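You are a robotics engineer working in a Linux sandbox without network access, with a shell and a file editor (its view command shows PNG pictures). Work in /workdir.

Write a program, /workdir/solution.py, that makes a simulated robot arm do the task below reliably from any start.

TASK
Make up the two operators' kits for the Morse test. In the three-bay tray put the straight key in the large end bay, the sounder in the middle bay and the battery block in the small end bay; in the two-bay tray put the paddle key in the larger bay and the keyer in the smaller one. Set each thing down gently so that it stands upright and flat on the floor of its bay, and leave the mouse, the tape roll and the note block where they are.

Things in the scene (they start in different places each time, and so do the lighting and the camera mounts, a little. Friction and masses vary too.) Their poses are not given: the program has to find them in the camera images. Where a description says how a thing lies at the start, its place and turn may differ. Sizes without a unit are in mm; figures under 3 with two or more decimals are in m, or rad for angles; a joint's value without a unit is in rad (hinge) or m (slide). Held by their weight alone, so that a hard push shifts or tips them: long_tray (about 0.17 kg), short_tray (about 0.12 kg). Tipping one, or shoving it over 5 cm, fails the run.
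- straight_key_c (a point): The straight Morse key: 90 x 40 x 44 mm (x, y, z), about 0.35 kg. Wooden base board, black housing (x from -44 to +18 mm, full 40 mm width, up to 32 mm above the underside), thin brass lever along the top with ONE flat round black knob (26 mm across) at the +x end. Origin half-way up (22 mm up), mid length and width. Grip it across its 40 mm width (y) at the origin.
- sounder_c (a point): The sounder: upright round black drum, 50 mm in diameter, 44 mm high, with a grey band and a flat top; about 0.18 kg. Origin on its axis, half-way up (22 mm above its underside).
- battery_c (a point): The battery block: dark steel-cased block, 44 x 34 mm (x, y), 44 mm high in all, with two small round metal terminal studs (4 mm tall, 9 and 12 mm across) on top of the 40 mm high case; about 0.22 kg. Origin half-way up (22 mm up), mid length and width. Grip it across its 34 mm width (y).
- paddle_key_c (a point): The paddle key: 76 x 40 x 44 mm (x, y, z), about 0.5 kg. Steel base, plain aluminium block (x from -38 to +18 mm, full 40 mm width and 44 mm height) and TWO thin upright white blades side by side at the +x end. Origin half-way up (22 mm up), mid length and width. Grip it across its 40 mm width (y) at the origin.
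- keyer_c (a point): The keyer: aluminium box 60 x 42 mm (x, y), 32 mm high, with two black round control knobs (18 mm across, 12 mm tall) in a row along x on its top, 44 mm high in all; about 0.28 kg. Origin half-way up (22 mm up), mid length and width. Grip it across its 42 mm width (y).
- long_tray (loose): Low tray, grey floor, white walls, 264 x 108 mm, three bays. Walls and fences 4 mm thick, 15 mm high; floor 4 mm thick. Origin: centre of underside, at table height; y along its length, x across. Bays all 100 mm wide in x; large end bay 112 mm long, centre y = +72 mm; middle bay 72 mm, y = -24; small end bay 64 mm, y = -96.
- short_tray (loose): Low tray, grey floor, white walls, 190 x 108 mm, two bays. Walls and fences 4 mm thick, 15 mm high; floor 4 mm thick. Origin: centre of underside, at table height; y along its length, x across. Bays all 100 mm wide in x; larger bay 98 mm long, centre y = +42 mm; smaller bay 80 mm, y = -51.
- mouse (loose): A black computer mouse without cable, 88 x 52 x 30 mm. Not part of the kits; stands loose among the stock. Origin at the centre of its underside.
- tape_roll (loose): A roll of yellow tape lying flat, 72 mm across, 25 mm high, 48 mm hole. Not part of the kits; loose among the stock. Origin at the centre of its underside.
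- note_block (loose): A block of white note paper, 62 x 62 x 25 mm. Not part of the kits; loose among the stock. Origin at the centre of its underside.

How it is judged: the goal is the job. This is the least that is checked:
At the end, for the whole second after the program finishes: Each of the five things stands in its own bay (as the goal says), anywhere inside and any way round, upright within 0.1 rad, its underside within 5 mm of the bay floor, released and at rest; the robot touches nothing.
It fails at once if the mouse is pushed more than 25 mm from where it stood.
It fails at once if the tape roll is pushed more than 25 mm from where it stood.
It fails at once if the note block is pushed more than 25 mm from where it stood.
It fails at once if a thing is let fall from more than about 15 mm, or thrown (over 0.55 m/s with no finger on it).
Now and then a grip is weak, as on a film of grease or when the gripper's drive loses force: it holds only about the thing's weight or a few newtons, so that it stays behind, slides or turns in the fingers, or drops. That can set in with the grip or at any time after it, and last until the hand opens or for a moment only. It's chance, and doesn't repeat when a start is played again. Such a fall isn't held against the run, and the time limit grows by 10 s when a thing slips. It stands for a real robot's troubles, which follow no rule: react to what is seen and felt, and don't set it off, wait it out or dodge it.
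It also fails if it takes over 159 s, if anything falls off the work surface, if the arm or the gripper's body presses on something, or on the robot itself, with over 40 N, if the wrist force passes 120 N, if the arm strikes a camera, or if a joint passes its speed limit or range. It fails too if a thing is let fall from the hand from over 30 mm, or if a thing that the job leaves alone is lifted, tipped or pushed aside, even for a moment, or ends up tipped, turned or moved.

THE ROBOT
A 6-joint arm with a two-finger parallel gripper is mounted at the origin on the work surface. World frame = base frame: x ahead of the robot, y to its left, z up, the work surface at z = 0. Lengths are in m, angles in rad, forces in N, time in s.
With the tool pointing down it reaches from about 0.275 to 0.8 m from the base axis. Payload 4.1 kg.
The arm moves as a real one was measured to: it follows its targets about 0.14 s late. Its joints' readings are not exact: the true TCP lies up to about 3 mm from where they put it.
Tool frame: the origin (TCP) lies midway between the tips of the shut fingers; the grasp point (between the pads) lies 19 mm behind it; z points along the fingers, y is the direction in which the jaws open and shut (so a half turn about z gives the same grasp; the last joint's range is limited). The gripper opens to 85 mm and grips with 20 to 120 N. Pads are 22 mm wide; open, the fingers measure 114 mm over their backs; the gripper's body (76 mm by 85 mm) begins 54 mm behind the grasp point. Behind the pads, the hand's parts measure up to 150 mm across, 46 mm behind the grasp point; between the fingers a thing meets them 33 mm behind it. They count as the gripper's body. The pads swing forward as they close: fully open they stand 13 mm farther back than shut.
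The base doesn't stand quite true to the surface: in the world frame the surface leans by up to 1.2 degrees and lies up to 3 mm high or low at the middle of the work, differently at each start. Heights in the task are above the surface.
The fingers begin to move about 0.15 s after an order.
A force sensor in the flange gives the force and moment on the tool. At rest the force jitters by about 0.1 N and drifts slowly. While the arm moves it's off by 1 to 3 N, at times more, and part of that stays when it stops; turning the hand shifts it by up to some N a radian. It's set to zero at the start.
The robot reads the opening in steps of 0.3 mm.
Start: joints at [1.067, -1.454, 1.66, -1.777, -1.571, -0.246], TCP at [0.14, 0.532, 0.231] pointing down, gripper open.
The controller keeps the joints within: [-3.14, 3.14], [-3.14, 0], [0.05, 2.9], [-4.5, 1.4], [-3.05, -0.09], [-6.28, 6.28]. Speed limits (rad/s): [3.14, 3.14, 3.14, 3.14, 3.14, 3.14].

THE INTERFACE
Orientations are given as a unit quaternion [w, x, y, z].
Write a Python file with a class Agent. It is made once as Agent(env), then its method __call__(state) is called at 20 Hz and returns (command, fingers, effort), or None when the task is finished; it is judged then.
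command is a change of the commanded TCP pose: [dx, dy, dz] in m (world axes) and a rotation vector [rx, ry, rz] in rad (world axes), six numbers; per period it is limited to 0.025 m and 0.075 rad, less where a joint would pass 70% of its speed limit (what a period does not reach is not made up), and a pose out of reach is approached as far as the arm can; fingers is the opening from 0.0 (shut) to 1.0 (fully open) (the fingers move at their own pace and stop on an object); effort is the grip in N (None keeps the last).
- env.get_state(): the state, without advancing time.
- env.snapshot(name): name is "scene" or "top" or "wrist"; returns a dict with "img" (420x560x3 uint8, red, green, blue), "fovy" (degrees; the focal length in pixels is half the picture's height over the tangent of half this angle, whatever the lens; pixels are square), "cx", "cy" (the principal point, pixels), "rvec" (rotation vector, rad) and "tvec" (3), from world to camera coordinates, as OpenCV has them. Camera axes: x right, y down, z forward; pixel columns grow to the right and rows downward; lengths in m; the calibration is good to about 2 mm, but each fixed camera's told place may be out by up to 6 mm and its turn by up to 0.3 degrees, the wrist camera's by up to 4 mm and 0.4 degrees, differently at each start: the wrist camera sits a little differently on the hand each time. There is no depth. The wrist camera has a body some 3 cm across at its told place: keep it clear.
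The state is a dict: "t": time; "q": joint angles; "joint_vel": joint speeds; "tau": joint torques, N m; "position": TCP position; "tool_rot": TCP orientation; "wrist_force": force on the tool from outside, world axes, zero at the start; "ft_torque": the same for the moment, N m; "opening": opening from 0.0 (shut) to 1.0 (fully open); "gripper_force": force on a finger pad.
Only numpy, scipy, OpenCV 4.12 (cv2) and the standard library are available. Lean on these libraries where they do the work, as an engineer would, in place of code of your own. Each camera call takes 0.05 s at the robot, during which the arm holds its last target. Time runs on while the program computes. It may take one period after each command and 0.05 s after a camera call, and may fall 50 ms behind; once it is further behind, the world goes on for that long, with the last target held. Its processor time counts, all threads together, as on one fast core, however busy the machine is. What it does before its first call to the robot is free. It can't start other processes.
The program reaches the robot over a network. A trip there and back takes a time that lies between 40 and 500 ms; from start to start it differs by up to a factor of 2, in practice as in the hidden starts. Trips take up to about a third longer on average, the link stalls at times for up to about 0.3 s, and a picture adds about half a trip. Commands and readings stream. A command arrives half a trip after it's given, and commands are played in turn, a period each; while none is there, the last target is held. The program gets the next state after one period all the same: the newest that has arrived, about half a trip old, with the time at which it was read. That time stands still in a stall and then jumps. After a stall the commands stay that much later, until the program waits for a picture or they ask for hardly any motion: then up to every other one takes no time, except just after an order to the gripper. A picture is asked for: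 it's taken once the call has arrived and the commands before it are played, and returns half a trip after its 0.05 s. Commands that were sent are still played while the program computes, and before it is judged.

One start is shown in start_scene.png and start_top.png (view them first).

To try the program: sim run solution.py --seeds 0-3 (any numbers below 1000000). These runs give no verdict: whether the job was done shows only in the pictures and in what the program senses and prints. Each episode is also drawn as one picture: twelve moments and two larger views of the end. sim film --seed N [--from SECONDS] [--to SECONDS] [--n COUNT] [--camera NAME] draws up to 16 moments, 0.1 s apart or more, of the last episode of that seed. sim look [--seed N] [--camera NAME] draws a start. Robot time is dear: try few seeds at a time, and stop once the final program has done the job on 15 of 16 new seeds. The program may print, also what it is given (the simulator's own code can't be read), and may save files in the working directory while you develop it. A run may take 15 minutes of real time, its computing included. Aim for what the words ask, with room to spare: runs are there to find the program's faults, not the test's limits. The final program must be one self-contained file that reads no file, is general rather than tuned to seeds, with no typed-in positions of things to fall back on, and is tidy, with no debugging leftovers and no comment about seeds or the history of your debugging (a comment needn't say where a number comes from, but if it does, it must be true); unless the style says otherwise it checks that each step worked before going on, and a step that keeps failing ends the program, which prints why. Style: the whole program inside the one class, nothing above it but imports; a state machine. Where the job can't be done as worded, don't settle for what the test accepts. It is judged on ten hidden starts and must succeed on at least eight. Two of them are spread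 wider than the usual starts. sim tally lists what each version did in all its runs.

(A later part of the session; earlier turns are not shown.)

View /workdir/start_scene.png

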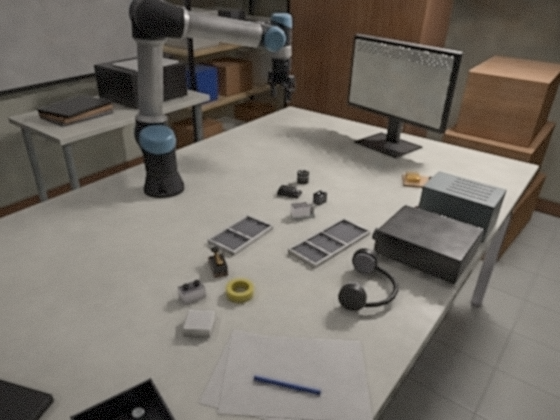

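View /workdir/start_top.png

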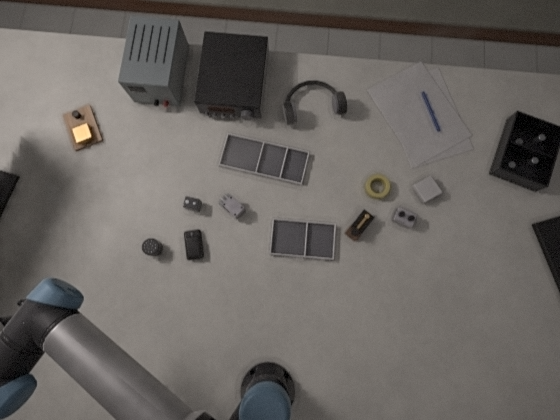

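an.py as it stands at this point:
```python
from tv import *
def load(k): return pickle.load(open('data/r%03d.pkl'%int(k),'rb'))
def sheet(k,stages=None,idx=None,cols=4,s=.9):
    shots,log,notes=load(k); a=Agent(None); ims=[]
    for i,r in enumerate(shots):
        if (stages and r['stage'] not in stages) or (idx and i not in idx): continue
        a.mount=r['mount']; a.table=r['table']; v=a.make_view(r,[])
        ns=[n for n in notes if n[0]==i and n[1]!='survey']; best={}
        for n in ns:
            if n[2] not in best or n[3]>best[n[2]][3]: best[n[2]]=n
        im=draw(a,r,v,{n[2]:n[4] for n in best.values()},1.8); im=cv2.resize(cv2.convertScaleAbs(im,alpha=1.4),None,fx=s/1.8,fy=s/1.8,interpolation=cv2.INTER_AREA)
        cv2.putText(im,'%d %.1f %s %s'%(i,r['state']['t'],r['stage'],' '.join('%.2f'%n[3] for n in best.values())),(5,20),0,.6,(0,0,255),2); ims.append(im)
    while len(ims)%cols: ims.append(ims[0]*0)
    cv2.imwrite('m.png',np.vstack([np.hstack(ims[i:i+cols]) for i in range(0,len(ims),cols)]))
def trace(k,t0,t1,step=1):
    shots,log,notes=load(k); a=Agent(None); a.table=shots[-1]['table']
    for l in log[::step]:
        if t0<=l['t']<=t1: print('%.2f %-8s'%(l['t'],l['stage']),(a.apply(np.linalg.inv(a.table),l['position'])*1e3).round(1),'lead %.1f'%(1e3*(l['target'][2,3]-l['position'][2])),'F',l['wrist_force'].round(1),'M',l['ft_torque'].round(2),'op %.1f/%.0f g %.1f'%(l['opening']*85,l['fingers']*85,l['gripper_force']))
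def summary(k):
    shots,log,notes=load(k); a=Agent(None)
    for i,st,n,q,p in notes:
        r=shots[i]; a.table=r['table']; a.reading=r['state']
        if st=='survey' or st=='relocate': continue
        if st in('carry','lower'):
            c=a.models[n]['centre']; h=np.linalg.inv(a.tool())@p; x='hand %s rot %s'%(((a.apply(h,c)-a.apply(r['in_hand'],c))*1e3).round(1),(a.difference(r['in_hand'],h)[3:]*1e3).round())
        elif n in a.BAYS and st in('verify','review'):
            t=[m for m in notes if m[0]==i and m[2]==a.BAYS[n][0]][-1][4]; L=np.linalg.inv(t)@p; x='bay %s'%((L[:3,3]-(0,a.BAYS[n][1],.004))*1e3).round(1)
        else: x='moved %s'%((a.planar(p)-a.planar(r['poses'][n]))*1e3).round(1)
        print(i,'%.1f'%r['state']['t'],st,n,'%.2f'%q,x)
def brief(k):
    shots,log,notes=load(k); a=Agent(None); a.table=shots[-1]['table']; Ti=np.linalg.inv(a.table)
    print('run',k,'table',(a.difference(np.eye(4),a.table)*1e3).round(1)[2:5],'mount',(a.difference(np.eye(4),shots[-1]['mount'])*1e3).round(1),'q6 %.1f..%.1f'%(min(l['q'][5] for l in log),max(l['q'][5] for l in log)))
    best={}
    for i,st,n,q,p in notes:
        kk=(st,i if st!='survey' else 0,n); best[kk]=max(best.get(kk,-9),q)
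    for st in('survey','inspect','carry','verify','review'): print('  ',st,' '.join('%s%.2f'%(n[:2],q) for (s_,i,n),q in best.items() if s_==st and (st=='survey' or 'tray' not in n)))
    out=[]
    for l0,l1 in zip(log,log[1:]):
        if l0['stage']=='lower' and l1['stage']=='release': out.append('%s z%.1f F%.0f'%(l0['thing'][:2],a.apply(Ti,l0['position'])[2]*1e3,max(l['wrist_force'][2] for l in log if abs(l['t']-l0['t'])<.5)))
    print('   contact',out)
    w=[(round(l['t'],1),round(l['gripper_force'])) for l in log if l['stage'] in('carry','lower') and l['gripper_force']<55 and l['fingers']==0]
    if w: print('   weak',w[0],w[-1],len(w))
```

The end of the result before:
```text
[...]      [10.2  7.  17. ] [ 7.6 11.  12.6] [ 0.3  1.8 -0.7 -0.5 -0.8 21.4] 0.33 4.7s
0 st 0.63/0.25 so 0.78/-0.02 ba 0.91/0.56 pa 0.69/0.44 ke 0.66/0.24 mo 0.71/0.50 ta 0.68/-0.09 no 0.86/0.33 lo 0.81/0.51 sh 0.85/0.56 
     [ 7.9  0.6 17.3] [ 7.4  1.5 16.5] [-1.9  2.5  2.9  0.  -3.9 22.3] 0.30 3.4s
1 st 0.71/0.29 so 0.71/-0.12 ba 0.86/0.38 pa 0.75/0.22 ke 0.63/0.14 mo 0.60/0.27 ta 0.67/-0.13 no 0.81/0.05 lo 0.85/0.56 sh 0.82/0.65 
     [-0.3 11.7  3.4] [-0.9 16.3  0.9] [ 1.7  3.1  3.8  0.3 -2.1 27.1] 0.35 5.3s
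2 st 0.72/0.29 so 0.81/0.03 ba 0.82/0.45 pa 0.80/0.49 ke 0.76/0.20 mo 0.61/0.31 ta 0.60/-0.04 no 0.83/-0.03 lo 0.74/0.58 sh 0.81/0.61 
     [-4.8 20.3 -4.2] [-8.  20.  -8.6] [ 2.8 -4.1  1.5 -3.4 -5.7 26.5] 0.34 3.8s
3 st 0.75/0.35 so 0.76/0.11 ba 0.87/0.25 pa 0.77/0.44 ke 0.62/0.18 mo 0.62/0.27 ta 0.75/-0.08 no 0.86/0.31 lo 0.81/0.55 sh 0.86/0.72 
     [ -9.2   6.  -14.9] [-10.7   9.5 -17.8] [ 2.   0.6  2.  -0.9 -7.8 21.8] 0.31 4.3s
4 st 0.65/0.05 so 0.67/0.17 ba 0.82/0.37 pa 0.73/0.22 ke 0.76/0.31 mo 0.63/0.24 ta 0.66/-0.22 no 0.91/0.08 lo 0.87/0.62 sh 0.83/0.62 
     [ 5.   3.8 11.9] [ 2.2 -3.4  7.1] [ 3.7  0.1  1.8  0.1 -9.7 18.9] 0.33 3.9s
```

```bash
cd /workdir; time sim run dev.py --seeds 2-5; python3 -c "
from an import *
for k in range(5,9): brief(k)"
```

```text
seed 2: ran (102.4 s, 8.36 s of it while the program computed)
  peaks (forces smoothed over 0.04 s; joint_speed as a share of its limit): {'wrist_N': 18.28, 'joint_speed': 0.52}
  printed:
    data/r007.pkl
     32.1 s: paddle key: stands in its bay
     47.8 s: keyer: stands in its bay
     64.3 s: straight key: stands in its bay
     78.5 s: battery: stands in its bay
     96.9 s: sounder: stands in its bay
    100.9 s: both kits are complete
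seed 3: ran (103.39 s, 8.1 s of it while the program computed)
  peaks (forces smoothed over 0.04 s; joint_speed as a share of its limit): {'wrist_N': 14.76, 'joint_speed': 0.5}
  printed:
    data/r005.pkl
     30.7 s: paddle key: stands in its bay
     47.2 s: straight key: stands in its bay
     64.0 s: keyer: stands in its bay
     81.9 s: sounder: stands in its bay
     97.4 s: battery: stands in its bay
    101.8 s: both kits are complete
seed 4: ran (120.5 s, 9.48 s of it while the program computed)
  peaks (forces smoothed over 0.04 s; joint_speed as a share of its limit): {'wrist_N': 20.78, 'joint_speed': 0.49}
  printed:
    data/r006.pkl
     29.5 s: straight key: stands in its bay
     41.0 s: sounder: slipped from the fingers
     48.2 s: sounder: found leaning 0 degrees
     48.2 s: sounder: stands in its bay
     54.2 s: paddle key: the grip gave way, putting it down to grip afresh
     69.1 s: paddle key: touched too soon
     70.9 s: paddle key: touched too soon
     72.5 s: paddle key: touched too soon
     77.9 s: paddle key: found leaning 0 degrees
     77.9 s: paddle key: stands in its bay
     89.8 s: battery: the grip gave way over its bay
     96.1 s: battery: stands in its bay
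    115.0 s: keyer: stands in its bay
    119.0 s: both kits are complete
seed 5: ran (94.67 s, 6.77 s of it while the program computed)
  peaks (forces smoothed over 0.04 s; joint_speed as a share of its limit): {'wrist_N': 13.21, 'joint_speed': 0.49}
  printed:
    data/r008.pkl
     30.4 s: straight key: stands in its bay
     43.5 s: battery: stands in its bay
     59.3 s: sounder: stands in its bay
     73.7 s: keyer: stands in its bay
     89.0 s: paddle key: stands in its bay
     93.2 s: both kits are complete
seed 2 drawn, picture: /workdir/pics/film_15_2.png
seed 3 drawn, picture: /workdir/pics/film_15_3.png
seed 4 drawn, picture: /workdir/pics/film_15_4.png
seed 5 drawn, picture: /workdir/pics/film_15_5.png
4 run
run 5 table [-10.3   9.5 -17. ] mount [ 1.7  0.6  2.  -0.8 -7.  21.9] q6 -2.6..3.1
   survey lo0.81 sh0.85 st0.75 so0.76 ba0.87 pa0.77 ke0.62 mo0.62 ta0.75 no0.86
   inspect pa0.70 st0.74 ke0.59 so0.60 ba0.82
   carry pa0.53 pa0.69 pa0.64 st0.51 st0.53 st0.31 ke0.41 ke0.44 ke0.45 so0.61 so0.62 so0.32 ba0.70 ba0.67 ba0.65
   verify pa0.64 st0.52 ke0.59 so0.55 ba0.57
   review st0.65 so0.74 ba0.81 pa0.75 ke0.76
   contact ['pa z14.1 F11', 'st z11.2 F3', 'ke z14.9 F16', 'so z11.0 F8', 'ba z13.8 F7']
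run 6 table [ 2.4 -3.5  7.7] mount [ 3.5  0.1  1.9  0.2 -9.3 19. ] q6 -2.6..3.2
   survey lo0.87 sh0.83 st0.65 so0.67 ba0.82 pa0.73 ke0.75 mo0.63 ta0.66 no0.91
   inspect st0.66 so0.52 pa0.62 ba0.84 ke0.63
   carry st0.56 st0.62 st0.27 so0.32 so0.31 so0.10 pa0.50 pa0.50 pa0.59 pa0.19 ba0.66 ba0.73 ba0.61 ke0.44 ke0.47 ke0.50
   verify st0.52 pa0.64 ba0.49 ke0.61
   review st0.45 so0.74 ba0.74 pa0.77 ke0.78
   contact ['st z12.3 F10', 'pa z13.2 F1', 'ba z12.6 F6', 'ke z11.8 F9']
   weak (54.1, 24) (55.6, 20) 23
run 7 table [-0.4 16.5  1.8] mount [ 1.4  3.1  3.8  0.1 -1.4 27.2] q6 -2.6..2.7
   survey lo0.85 sh0.82 st0.71 so0.71 ba0.86 pa0.75 ke0.63 mo0.60 ta0.67 no0.81
   inspect pa0.65 ke0.61 st0.76 ba0.83 so0.62
   carry pa0.53 pa0.66 pa0.55 ke0.30 ke0.51 ke0.60 st0.69 st0.63 st0.60 ba0.51 ba0.67 ba0.60 so0.65 so0.62 so0.51
   verify pa0.63 ke0.64 st0.59 ba0.66 so0.57
   review st0.56 so0.74 ba0.82 pa0.78 ke0.80
   contact ['pa z13.3 F7', 'ke z14.1 F13', 'st z11.0 F13', 'ba z14.0 F16', 'so z12.1 F19']
run 8 table [-4.  19.1 -1.1] mount [ 3.9 -1.9  1.5  1.3 -7.6 26. ] q6 -2.6..3.0
   survey lo0.79 sh0.86 st0.77 so0.67 ba0.79 pa0.79 ke0.76 mo0.64 ta0.61 no0.86
   inspect st0.75 ba0.67 so0.63 ke0.70 pa0.66
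   carry st0.46 st0.47 st0.43 ba0.63 ba0.62 ba0.54 so0.68 so0.68 so0.69 ke0.59 ke0.37 ke0.53 pa0.41 pa0.52 pa0.59
   verify st0.49 ba0.54 so0.58 ke0.66 pa0.61
   review st0.49 so0.60 ba0.50 pa0.77 ke0.77
   contact ['st z10.9 F5', 'ba z11.9 F5', 'so z11.8 F6', 'ke z12.0 F13', 'pa z13.5 F14']

real	2m31.202s
user	0m0.030s
sys	0m0.012s
```

```bash
cd /workdir; python3 -c "
from an import *
summary(6); sheet(6,idx=list(range(11,36)),cols=5,s=.75); trace(6,53.2,58.5,4); print(); trace(6,67,74,4); print(); trace(6,88.5,94,4)"
```

View /workdir/m.png

```text
6 17.6 inspect straight key 0.66 moved [ 0.2 -0.5 -0.   3. ]
7 21.2 carry straight key 0.53 hand [-0.8 -0.5  2.3] rot [  0. -18. -13.]
7 21.2 carry straight key 0.48 hand [-0.4 -0.4  2.9] rot [  0. -27. -13.]
7 21.2 carry straight key 0.55 hand [-0.3 -0.9  0.3] rot [ -0. -52.  -2.]
7 21.2 carry straight key 0.45 hand [ 0.4 -1.   0.1] rot [  0. -99.   5.]
7 21.2 carry straight key 0.54 hand [-0.9 -0.5  2.4] rot [  0. -17. -13.]
7 21.2 carry straight key 0.56 hand [-0.1 -0.9  0.2] rot [  0. -37.  -1.]
8 22.8 carry straight key 0.62 hand [ 0.3 -1.   0.2] rot [  0.  15. -13.]
8 22.8 carry straight key 0.61 hand [ 1.  -1.2 -0.8] rot [ -0. -23.  -6.]
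8 22.8 carry straight key 0.56 hand [ 0.3 -0.7  1.7] rot [  0. -13. -16.]
8 22.8 carry straight key 0.50 hand [ 0.8 -1.2 -0.6] rot [  0. -84.   1.]
8 22.8 carry straight key 0.61 hand [ 0.4 -1.   0.1] rot [ -0.  17. -12.]
8 22.8 carry straight key 0.61 hand [ 0.1 -0.7  1.9] rot [  0.   9. -19.]
9 24.8 carry straight key 0.27 hand [-1.3 -0.5  2.4] rot [  0. -24. -13.]
9 24.8 carry straight key 0.14 hand [ 1.9 -0.3  3.6] rot [ -0.  47. -22.]
9 24.8 carry straight key 0.24 hand [-0.6 -0.7  1.2] rot [ -0. -59.  -5.]
9 24.8 carry straight key 0.13 hand [-0.5 -0.4  3. ] rot [ -1. -93.  -9.]
9 24.8 carry straight key 0.27 hand [-1.5 -0.4  2.8] rot [  0. -24. -14.]
9 24.8 carry straight key 0.25 hand [-0.2 -0.8  0.1] rot [  0. -39.  -3.]
10 29.5 verify long tray 0.67 moved [ 0.  -1.3  0.   1.4]
10 29.5 verify straight key 0.52 bay [1.2 1.3 0. ]
11 31.5 inspect sounder 0.52 moved [ 0.7 -2.   0.  24.9]
12 35.4 carry sounder 0.32 hand [-0.1 -0.6 -1.6] rot [ -0. -23.  20.]
12 35.4 carry sounder -0.03 hand [0.2 0.7 0. ] rot [  1. 227.  -6.]
12 35.4 carry sounder 0.22 hand [ 0.9 -0.7 -1.3] rot [-1. 60. 12.]
12 35.4 carry sounder 0.30 hand [ 0.1 -1.  -2.9] rot [  1. -57.  12.]
12 35.4 carry sounder 0.10 hand [0.9 0.2 1.7] rot [ 1. 97. -8.]
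12 35.4 carry sounder 0.29 hand [-0.2 -0.5 -1.3] rot [  0. -20.  19.]
13 39.0 carry sounder 0.31 hand [ 0.  -0.9 -2.1] rot [ -0. -31.  25.]
13 39.0 carry sounder -0.03 hand [-1.6  0.3 -1.1] rot [  1. 109. -19.]
13 39.0 carry sounder 0.25 hand [-0.6 -0.6 -0.6] rot [-1.  2. 18.]
13 39.0 carry sounder 0.25 hand [ 0.3 -1.  -2.6] rot [  1. -44.  15.]
13 39.0 carry sounder 0.04 hand [-0.7  0.1  3.8] rot [-0. 92.  4.]
13 39.0 carry sounder 0.27 hand [-0.1 -0.7 -1.9] rot [ -0. -31.  24.]
14 41.0 carry sounder 0.10 hand [-0.  -0.7 -1.7] rot [ -0. -24.  26.]
14 41.0 carry sounder -0.46 hand [-2.7  0.  -3.5] rot [   0. -316.    1.]
14 41.0 carry sounder 0.08 hand [-0.3 -0.6 -1.1] rot [-1. -8. 19.]
14 41.0 carry sounder 0.09 hand [-0.2 -0.7 -1.6] rot [  2. -27.  23.]
14 41.0 carry sounder -0.15 hand [-0.3 -0.   1.4] rot [ 0. 52. -2.]
14 41.0 carry sounder 0.08 hand [-0.2 -0.6 -1.5] rot [  0. -21.  25.]
17 51.1 inspect paddle key 0.62 moved [-0.7  0.2  0.  -1.3]
18 54.2 carry paddle key 0.49 hand [ 0.5 -1.  -2.6] rot [  0. -19. -20.]
18 54.2 carry paddle key 0.30 hand [ 1.5 -0.7  8.8] rot [  0. 226.  -3.]
18 54.2 carry paddle key 0.31 hand [ 1.1  0.1 12.4] rot [  3. 287. -17.]
18 54.2 carry paddle key 0.50 hand [ 0.6 -1.1 -2.4] rot [ -0. -13. -18.]
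18 54.2 carry paddle key 0.30 hand [-0.9 -0.3 -1. ] rot [  -0. -149.   -6.]
18 54.2 carry paddle key 0.50 hand [ 0.4 -0.9 -1.9] rot [  0.  -9. -18.]
Traceback (most recent call last):
  File "<string>", line 3, in <module>
    summary(6); sheet(6,idx=list(range(11,36)),cols=5,s=.75); trace(6,53.2,58.5,4); print(); trace(6,67,74,4); print(); trace(6,88.5,94,4)
    ~~~~~~~^^^
  File "/workdir/an.py", line 27, in summary
    t=[m for m in notes if m[0]==i and m[2]==a.BAYS[n][0]][-1][4]; L=np.linalg.inv(t)@p; x='bay %s'%((L[:3,3]-(0,a.BAYS[n][1],.004))*1e3).round(1)
      ~~~~~~~~~~~~~~~~~~~~~~~~~~~~~~~~~~~~~~~~~~~~~~~~~~~~^^^^
IndexError: list index out of range
```

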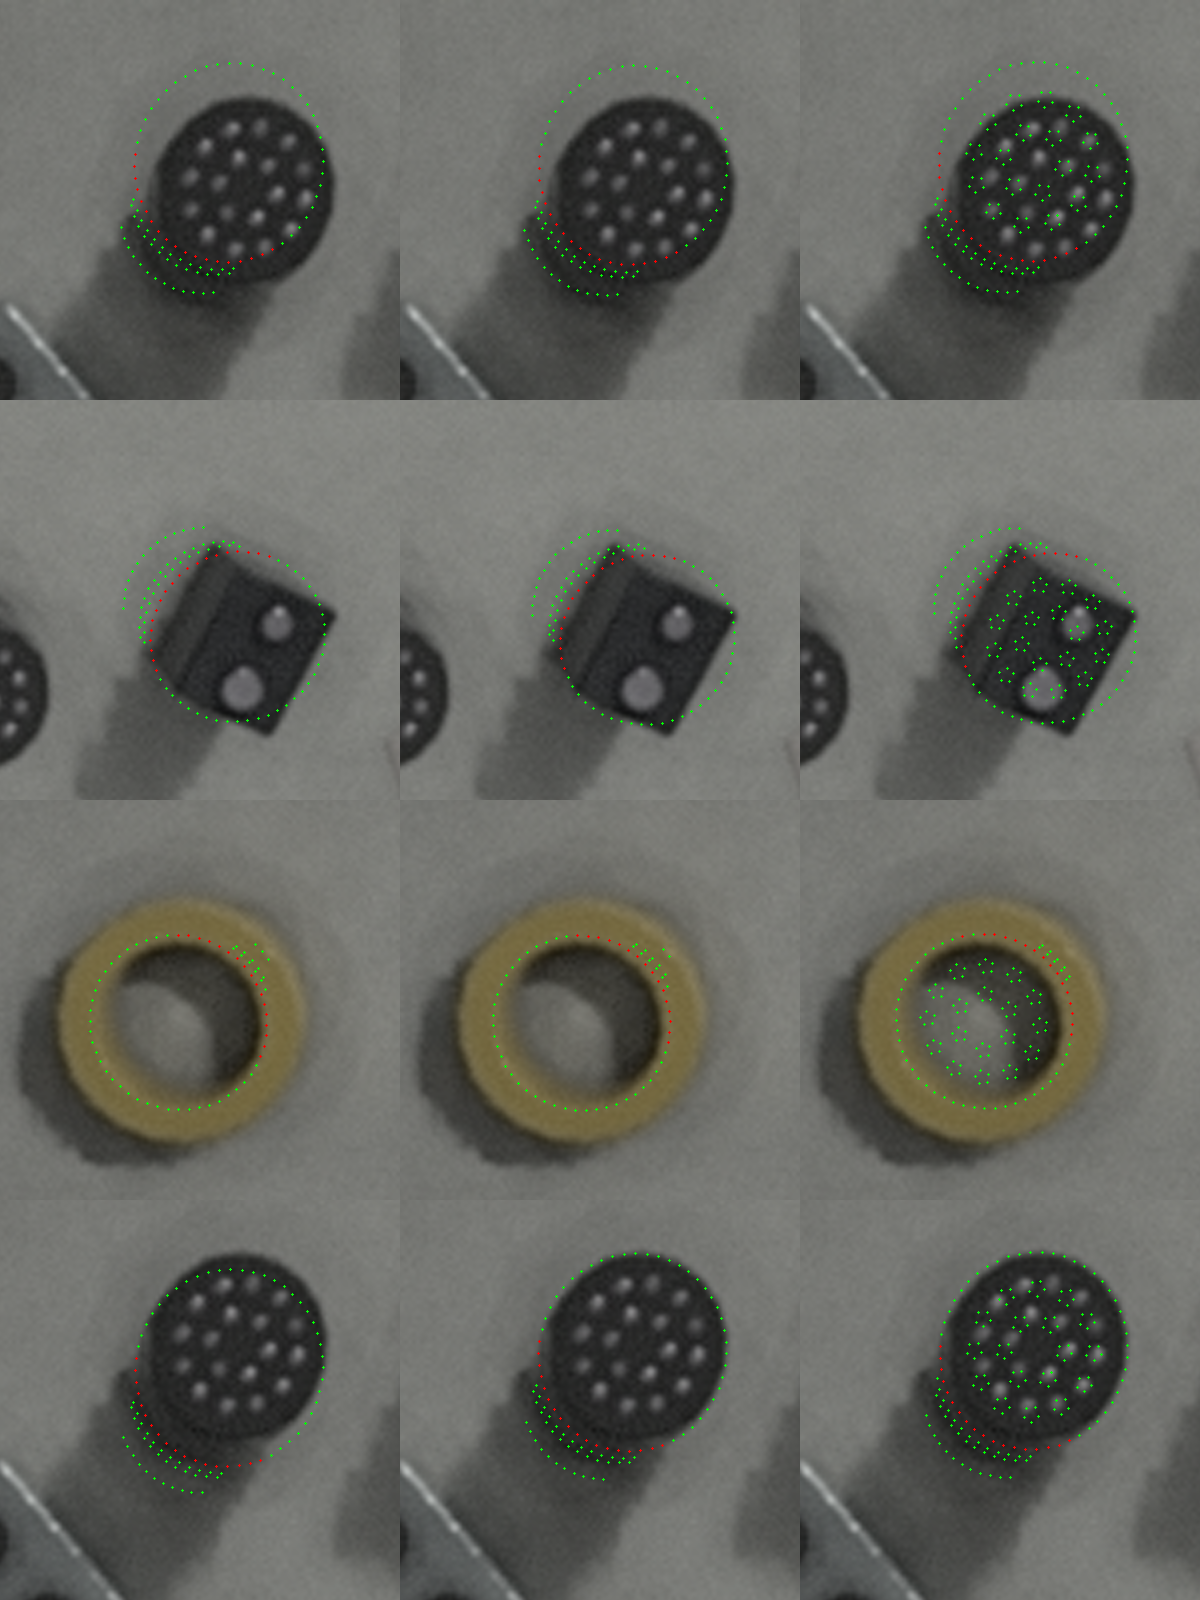

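```bash
cd /workdir; python3 - <<'E'
s=open('an.py').read()
s=s.replace("    for i,st,n,q,p in notes:\n        r=shots[i]","    for i,st,n,q,p in [m for m in notes if m[3]>=max(o[3] for o in notes if o[0]==m[0] and o[2]==m[2])]:\n        r=shots[i]")
s=s.replace("t=[m for m in notes if m[0]==i and m[2]==a.BAYS[n][0]][-1][4];","t=([r['poses'][a.BAYS[n][0]]]+[m[4] for m in notes if m[0]==i and m[2]==a.BAYS[n][0]])[-1];")
open('an.py','w').write(s)
E
python3 -c "
from an import *
summary(6); sheet(6,idx=[9,11,12,13,14,18,19,20,21,22,23,24,25,28,29,30,31,32,33,34],cols=4,s=.85); trace(6,53.2,58.5,4); print(); trace(6,67,74,4); print(); trace(6,88.5,94,4)" | tail -n +8
```

View /workdir/m.png

```text
12 35.4 carry sounder 0.32 hand [-0.1 -0.6 -1.6] rot [ -0. -23.  20.]
13 39.0 carry sounder 0.31 hand [ 0.  -0.9 -2.1] rot [ -0. -31.  25.]
14 41.0 carry sounder 0.10 hand [-0.  -0.7 -1.7] rot [ -0. -24.  26.]
17 51.1 inspect paddle key 0.62 moved [-0.7  0.2  0.  -1.3]
18 54.2 carry paddle key 0.50 hand [ 0.4 -0.9 -1.9] rot [  0.  -9. -18.]
19 57.8 verify paddle key 0.64 bay [-109.4 -393.6   -4. ]
20 62.3 carry paddle key 0.50 hand [ 1.2 -1.2  2.2] rot [  1.  72. -17.]
21 64.8 carry paddle key 0.59 hand [ 1.1 -1.1  2.4] rot [  1.  61. -17.]
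22 67.1 carry paddle key 0.19 hand [ 0.2 -1.5  0.2] rot [-0. -8. -2.]
23 69.1 lower paddle key 0.21 hand [ 0.  -1.2 -0.9] rot [ -0. -44.  -5.]
24 70.9 lower paddle key 0.21 hand [ 0.1 -1.2 -1.1] rot [ -0. -46.  -7.]
25 72.5 lower paddle key 0.21 hand [ 0.  -1.3 -0.9] rot [ -0. -43.  -6.]
28 81.0 inspect battery 0.84 moved [-0.4 -2.1  0.  -8.1]
29 84.7 carry battery 0.66 hand [-1.9 -0.3  1.9] rot [ -0.  -1. -21.]
30 88.3 carry battery 0.73 hand [-1.9 -0.5  1.7] rot [ -0.  15. -23.]
31 89.8 carry battery 0.61 hand [-3.1  0.1  4.2] rot [ -0.  20. -25.]
32 96.1 verify long tray 0.57 moved [-0.2  0.3  0.   0.9]
32 96.1 verify battery 0.49 bay [ 1.4 -3.   0. ]
33 99.1 inspect keyer 0.63 moved [ 0.8 -2.2  0.   5.9]
34 102.8 carry keyer 0.44 hand [-0.6 -1.   0.6] rot [ -0.   2. -16.]
35 106.2 carry keyer 0.47 hand [-1.4 -0.4  2.3] rot [ 0. 11. -3.]
36 109.3 carry keyer 0.50 hand [-1.  -0.6  2.2] rot [ -0.   8. -11.]
37 115.0 verify short tray 0.49 moved [-0.3 -0.4 -0.   0.7]
37 115.0 verify keyer 0.61 bay [1.8 0.4 0. ]
38 117.4 review straight key 0.45 bay [ 1.1  3.5 -0. ]
38 117.4 review long tray 0.73 moved [ 1.   1.3 -0.  -2.3]
38 117.4 review sounder 0.74 bay [1.6 0.4 0. ]
38 117.4 review battery 0.74 bay [ 1.4 -2.5  0. ]
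39 119.0 review paddle key 0.77 bay [ 0.8 -0.1  0. ]
39 119.0 review short tray 0.75 moved [ 0.7  1.7  0.  -0.3]
39 119.0 review keyer 0.78 bay [1.6 1.1 0. ]
53.27 grasp    [ 538.  -404.3   12.3] lead -4.2 F [2.4 4.3 0.5] M [ 0.15 -0.08 -0.06] op 64.1/64 g 0.0
53.48 grasp    [ 538.  -404.3    8.4] lead -0.2 F [2.5 4.3 0.9] M [ 0.13 -0.08 -0.05] op 64.1/0 g 0.0
53.67 grasp    [ 538.  -404.4    8.1] lead 0.0 F [2.5 4.2 0.6] M [ 0.14 -0.08 -0.05] op 64.1/0 g 0.0
53.87 grasp    [ 538.1 -404.5    8.4] lead -0.3 F [4.2 2.7 1. ] M [-0.17 -0.6  -0.05] op 38.9/0 g 72.1
54.07 carry    [ 538.1 -404.5    8.4] lead -0.0 F [2.3 4.3 2.7] M [ 0.22 -0.13 -0.07] op 38.9/0 g 72.9
54.70 lower    [ 538.  -404.4    8.3] lead 2.3 F [ 2.6  3.9 -0.5] M [ 0.07 -0.23 -0.06] op 39.5/0 g 19.4
54.90 lower    [ 537.9 -404.3   10.1] lead 3.3 F [ 0.9  4.4 -1.6] M [ 0.21 -0.12 -0.06] op 39.5/0 g 18.3
55.09 lower    [ 538.1 -404.3   12.9] lead 0.5 F [ 2.8  4.5 -1.8] M [ 0.25 -0.2  -0.06] op 39.5/0 g 16.4
55.30 lower    [ 538.1 -404.3   13.2] lead 0.2 F [ 2.7  4.6 -2. ] M [ 0.18 -0.27 -0.06] op 39.5/0 g 19.3
55.50 lower    [ 538.1 -404.3   13.3] lead -0.3 F [ 2.7  4.1 -1.9] M [ 0.17 -0.26 -0.06] op 39.5/0 g 19.5
55.70 release  [ 538.1 -404.4   13.1] lead -0.2 F [2.1 4.9 1.3] M [ 0.34 -0.1  -0.05] op 39.5/56 g 19.8
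55.90 release  [ 538.2 -404.5   12.9] lead 0.0 F [ 2.8  4.1 -0.4] M [ 0.11 -0.31 -0.05] op 39.5/56 g 19.8
56.10 release  [ 538.1 -404.4   12.9] lead 2.0 F [ 2.3  4.4 -0.3] M [ 0.15 -0.1  -0.05] op 56.0/56 g 0.0
56.29 release  [ 538.  -404.3   14.5] lead 22.8 F [ 2.1  4.4 -1.5] M [ 0.14 -0.1  -0.05] op 56.0/56 g 0.0
56.50 release  [ 538.2 -404.6   28.3] lead 34.8 F [ 1.9  4.1 -0.1] M [ 0.13 -0.1  -0.05] op 56.0/56 g 0.0
56.70 release  [ 537.9 -404.3   38.3] lead 29.7 F [ 2.2  4.  -1.5] M [ 0.14 -0.1  -0.05] op 56.0/85 g 0.0
56.89 release  [ 538.2 -404.6   60.4] lead 15.3 F [1.5 3.7 0.7] M [ 0.13 -0.1  -0.06] op 56.0/85 g 0.0
57.10 release  [ 538.1 -404.5   67.8] lead 34.8 F [ 1.8  4.4 -0.5] M [ 0.14 -0.09 -0.05] op 58.4/85 g 0.0
57.30 release  [ 537.9 -404.3   76.6] lead 40.6 F [ 1.5  3.5 -0.7] M [ 0.13 -0.09 -0.05] op 84.5/85 g 0.0
57.50 release  [ 538.1 -404.5  101.2] lead 16.7 F [2.6 3.8 0.6] M [ 0.14 -0.09 -0.06] op 85.1/85 g 0.0
57.69 release  [ 538.2 -404.5  115.7] lead 2.2 F [1.9 4.3 0.2] M [ 0.14 -0.08 -0.06] op 85.1/85 g 0.0
58.05 grasp    [ 538.1 -404.4  117.9] lead -0.4 F [ 2.4  4.3 -0.2] M [ 0.14 -0.09 -0.06] op 85.1/64 g 0.0
58.25 grasp    [ 538.1 -404.4  117.6] lead -13.3 F [ 1.9  4.3 -0.4] M [ 0.14 -0.09 -0.05] op 78.5/64 g 0.0
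58.45 grasp    [ 538.2 -404.4  111.2] lead -36.7 F [2.3 3.2 0.7] M [ 0.14 -0.09 -0.05] op 64.1/64 g 0.0

67.06 carry    [684.7 -23.2  36.9] lead 0.6 F [ 4.8  3.1 -5. ] M [ 0.15 -0.17 -0.06] op 38.9/0 g 78.2
67.72 lower    [685.1 -22.3  36.8] lead -1.6 F [ 4.3  2.7 -5. ] M [ 0.08 -0.15 -0.06] op 38.9/0 g 78.2
67.91 lower    [685.2 -22.3  35.2] lead -5.5 F [ 4.   3.2 -4.6] M [ 0.08 -0.15 -0.06] op 38.9/0 g 78.2
68.11 lower    [685.2 -22.3  30.3] lead -6.1 F [ 4.1  3.7 -4.4] M [ 0.1  -0.15 -0.06] op 38.9/0 g 78.2
68.32 lower    [685.1 -22.3  24.5] lead -5.7 F [ 3.9  3.4 -4.3] M [ 0.1  -0.15 -0.07] op 38.9/0 g 78.2
68.51 lower    [685.1 -22.3  19.3] lead 0.0 F [2.8 2.2 5.1] M [ 0.21  0.39 -0.02] op 38.9/0 g 79.3
68.72 lower    [685.7 -22.3  19.4] lead 4.8 F [5.4 4.2 1.7] M [ 0.36 -0.45 -0.1 ] op 38.9/0 g 79.1
68.91 lower    [684.7 -22.2  22.3] lead 5.1 F [ 3.7  3.5 -5.3] M [ 0.09 -0.14 -0.06] op 38.9/0 g 78.3
69.12 lower    [684.9 -22.2  26.5] lead 0.8 F [ 4.8  3.4 -4.8] M [ 0.09 -0.17 -0.07] op 38.9/0 g 78.3
69.72 lower    [684.8 -22.2  26.7] lead -2.8 F [ 4.6  3.2 -4.8] M [ 0.09 -0.16 -0.07] op 38.9/0 g 78.3
69.93 lower    [684.9 -22.3  23.9] lead -5.3 F [ 4.1  3.1 -4.5] M [ 0.09 -0.16 -0.06] op 38.9/0 g 78.3
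70.13 lower    [685.2 -22.3  19.2] lead 0.0 F [2.1 3.7 7.9] M [0.5  0.54 0.01] op 38.9/0 g 79.6
70.33 lower    [685.8 -22.3  19.3] lead 4.7 F [5.8 3.7 2.7] M [ 0.48 -0.49 -0.11] op 38.9/0 g 79.3
70.42 lower    [685.2 -22.3  19.7] lead 7.5 F [ 4.6  3.2 -4.8] M [ 0.1  -0.17 -0.06] op 38.9/0 g 78.4
70.73 lower    [684.9 -22.3  25.4] lead 1.8 F [ 4.5  3.2 -4.7] M [ 0.09 -0.16 -0.07] op 38.9/0 g 78.3
71.22 lower    [684.9 -22.3  26.6] lead 0.2 F [ 4.8  3.2 -5.2] M [ 0.09 -0.16 -0.07] op 38.9/0 g 78.3
71.42 lower    [684.9 -22.3  26.4] lead -4.1 F [ 4.3  3.7 -4.9] M [ 0.1  -0.16 -0.06] op 38.9/0 g 78.3
71.62 lower    [685.  -22.3  24.3] lead -6.5 F [ 4.6  4.2 -3.9] M [ 0.11 -0.14 -0.07] op 38.9/0 g 78.3
71.82 lower    [685.  -22.3  19.5] lead 0.0 F [3.2 2.9 0.6] M [ 0.05  0.11 -0.05] op 38.9/0 g 78.6
72.02 lower    [685.8 -22.3  19.3] lead 5.0 F [5.9 3.8 3.4] M [ 0.5  -0.54 -0.11] op 38.9/0 g 79.4
72.22 lower    [684.7 -22.2  21.9] lead 5.6 F [ 3.7  3.4 -5.3] M [ 0.09 -0.15 -0.06] op 38.9/0 g 78.3
72.42 lower    [684.8 -22.2  26.5] lead 1.0 F [ 4.1  3.2 -5.2] M [ 0.09 -0.16 -0.06] op 38.9/0 g 78.3
73.10 let_go   [684.7 -22.2  27. ] lead -0.9 F [ 4.5  3.3 -4.8] M [ 0.1  -0.15 -0.07] op 38.9/0 g 78.3
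73.30 let_go   [684.7 -22.2  25.7] lead -1.6 F [ 4.5  3.8 -5.1] M [ 0.09 -0.16 -0.07] op 38.9/0 g 78.3
73.50 let_go   [684.7 -22.2  23.7] lead -1.7 F [ 4.4  3.4 -5.2] M [ 0.1  -0.16 -0.06] op 38.9/0 g 78.3
73.69 let_go   [684.7 -22.2  21.9] lead -1.8 F [ 4.1  3.2 -4.6] M [ 0.1  -0.15 -0.07] op 38.9/0 g 78.3
73.89 let_go   [684.7 -22.2  19.9] lead -1.8 F [ 4.1  3.7 -4.3] M [ 0.1  -0.15 -0.06] op 38.9/0 g 78.3

88.66 carry    [438.8 -80.   45.4] lead 9.9 F [ 4.2  3.5 -3.7] M [ 0.12 -0.13 -0.06] op 33.0/0 g 70.4
88.87 carry    [447.1 -86.9  52.9] lead 15.9 F [ 3.2  4.1 -3.8] M [ 0.15 -0.11 -0.07] op 33.0/0 g 70.4
89.07 carry    [ 464.3 -101.3   66.1] lead 3.9 F [ 3.2  3.9 -2. ] M [ 0.14 -0.13 -0.06] op 33.0/0 g 70.3
89.26 carry    [ 484.  -117.9   69.8] lead -6.1 F [ 4.2  4.4 -2.8] M [ 0.12 -0.16 -0.07] op 33.0/0 g 70.3
89.47 carry    [ 505.  -135.6   65.3] lead -8.2 F [ 4.7  3.  -1.5] M [ 0.07 -0.22 -0.06] op 33.0/0 g 70.3
89.66 carry    [ 514.6 -143.9   57.9] lead -0.9 F [ 4.8  3.2 -3.6] M [ 0.07 -0.21 -0.07] op 33.0/0 g 70.3
90.01 lower    [ 516.  -145.    56.9] lead 0.2 F [ 4.3  3.6 -2.8] M [ 0.12 -0.15 -0.06] op 33.0/0 g 70.3
90.20 lower    [ 515.9 -145.6   56.8] lead 0.2 F [ 4.2  3.4 -2.7] M [ 0.16 -0.16 -0.06] op 33.0/0 g 70.3
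90.41 lower    [ 515.7 -147.7   56.8] lead 0.2 F [ 4.7  3.9 -3.4] M [ 0.06 -0.16 -0.07] op 33.0/0 g 70.3
90.60 lower    [ 515.7 -147.9   56.8] lead -1.9 F [ 4.1  3.5 -3.2] M [ 0.07 -0.15 -0.07] op 33.0/0 g 70.3
90.80 lower    [ 515.7 -147.9   55.2] lead -5.8 F [ 4.2  3.  -2.5] M [ 0.08 -0.14 -0.07] op 33.0/0 g 70.3
91.01 lower    [ 515.7 -147.9   50. ] lead -6.2 F [ 4.   3.6 -2.5] M [ 0.07 -0.15 -0.07] op 33.0/0 g 70.3
91.21 lower    [ 515.7 -147.9   44.4] lead -6.2 F [ 4.6  3.2 -2.5] M [ 0.07 -0.16 -0.06] op 33.0/0 g 70.3
91.40 lower    [ 515.7 -147.9   39. ] lead -6.5 F [ 5.3  3.3 -3.1] M [ 0.07 -0.16 -0.07] op 33.0/0 g 70.3
91.61 lower    [ 515.7 -147.9   33.2] lead -6.2 F [ 4.4  2.8 -2.5] M [ 0.06 -0.15 -0.06] op 33.0/0 g 70.3
91.81 lower    [ 515.7 -147.9   27.6] lead -5.6 F [ 4.9  3.9 -2.6] M [ 0.07 -0.16 -0.07] op 33.0/0 g 70.3
92.00 lower    [ 515.6 -147.9   22.8] lead -1.4 F [ 4.3  3.4 -3. ] M [ 0.07 -0.15 -0.06] op 33.0/0 g 70.3
92.20 lower    [ 515.7 -147.9   21.3] lead -0.4 F [ 4.6  3.3 -2.7] M [ 0.07 -0.15 -0.07] op 33.0/0 g 70.3
92.40 lower    [ 515.7 -147.9   20.8] lead -0.9 F [ 4.2  3.5 -2.3] M [ 0.06 -0.15 -0.06] op 33.0/0 g 70.3
92.61 lower    [ 515.7 -147.9   19.8] lead -0.9 F [ 4.   3.3 -2.4] M [ 0.07 -0.14 -0.06] op 33.0/0 g 70.3
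92.81 lower    [ 515.7 -147.9   18.8] lead -0.9 F [ 4.2  3.3 -2.5] M [ 0.08 -0.14 -0.07] op 33.0/0 g 70.3
93.01 lower    [ 515.7 -147.9   17.8] lead -0.9 F [ 4.3  3.2 -2.5] M [ 0.06 -0.14 -0.06] op 33.0/0 g 70.3
93.21 lower    [ 515.7 -147.9   16.8] lead -0.9 F [ 4.4  3.1 -2.8] M [ 0.06 -0.14 -0.06] op 33.0/0 g 70.3
93.41 lower    [ 515.7 -147.9   15.8] lead -0.9 F [ 4.3  3.4 -2.7] M [ 0.07 -0.15 -0.07] op 33.0/0 g 70.3
93.60 lower    [ 515.7 -147.9   14.9] lead -1.0 F [ 4.4  3.6 -2.5] M [ 0.07 -0.15 -0.07] op 33.0/0 g 70.3
93.81 lower    [ 515.7 -147.9   13.8] lead -0.9 F [ 4.6  3.5 -2.5] M [ 0.07 -0.15 -0.06] op 33.0/0 g 70.3
```

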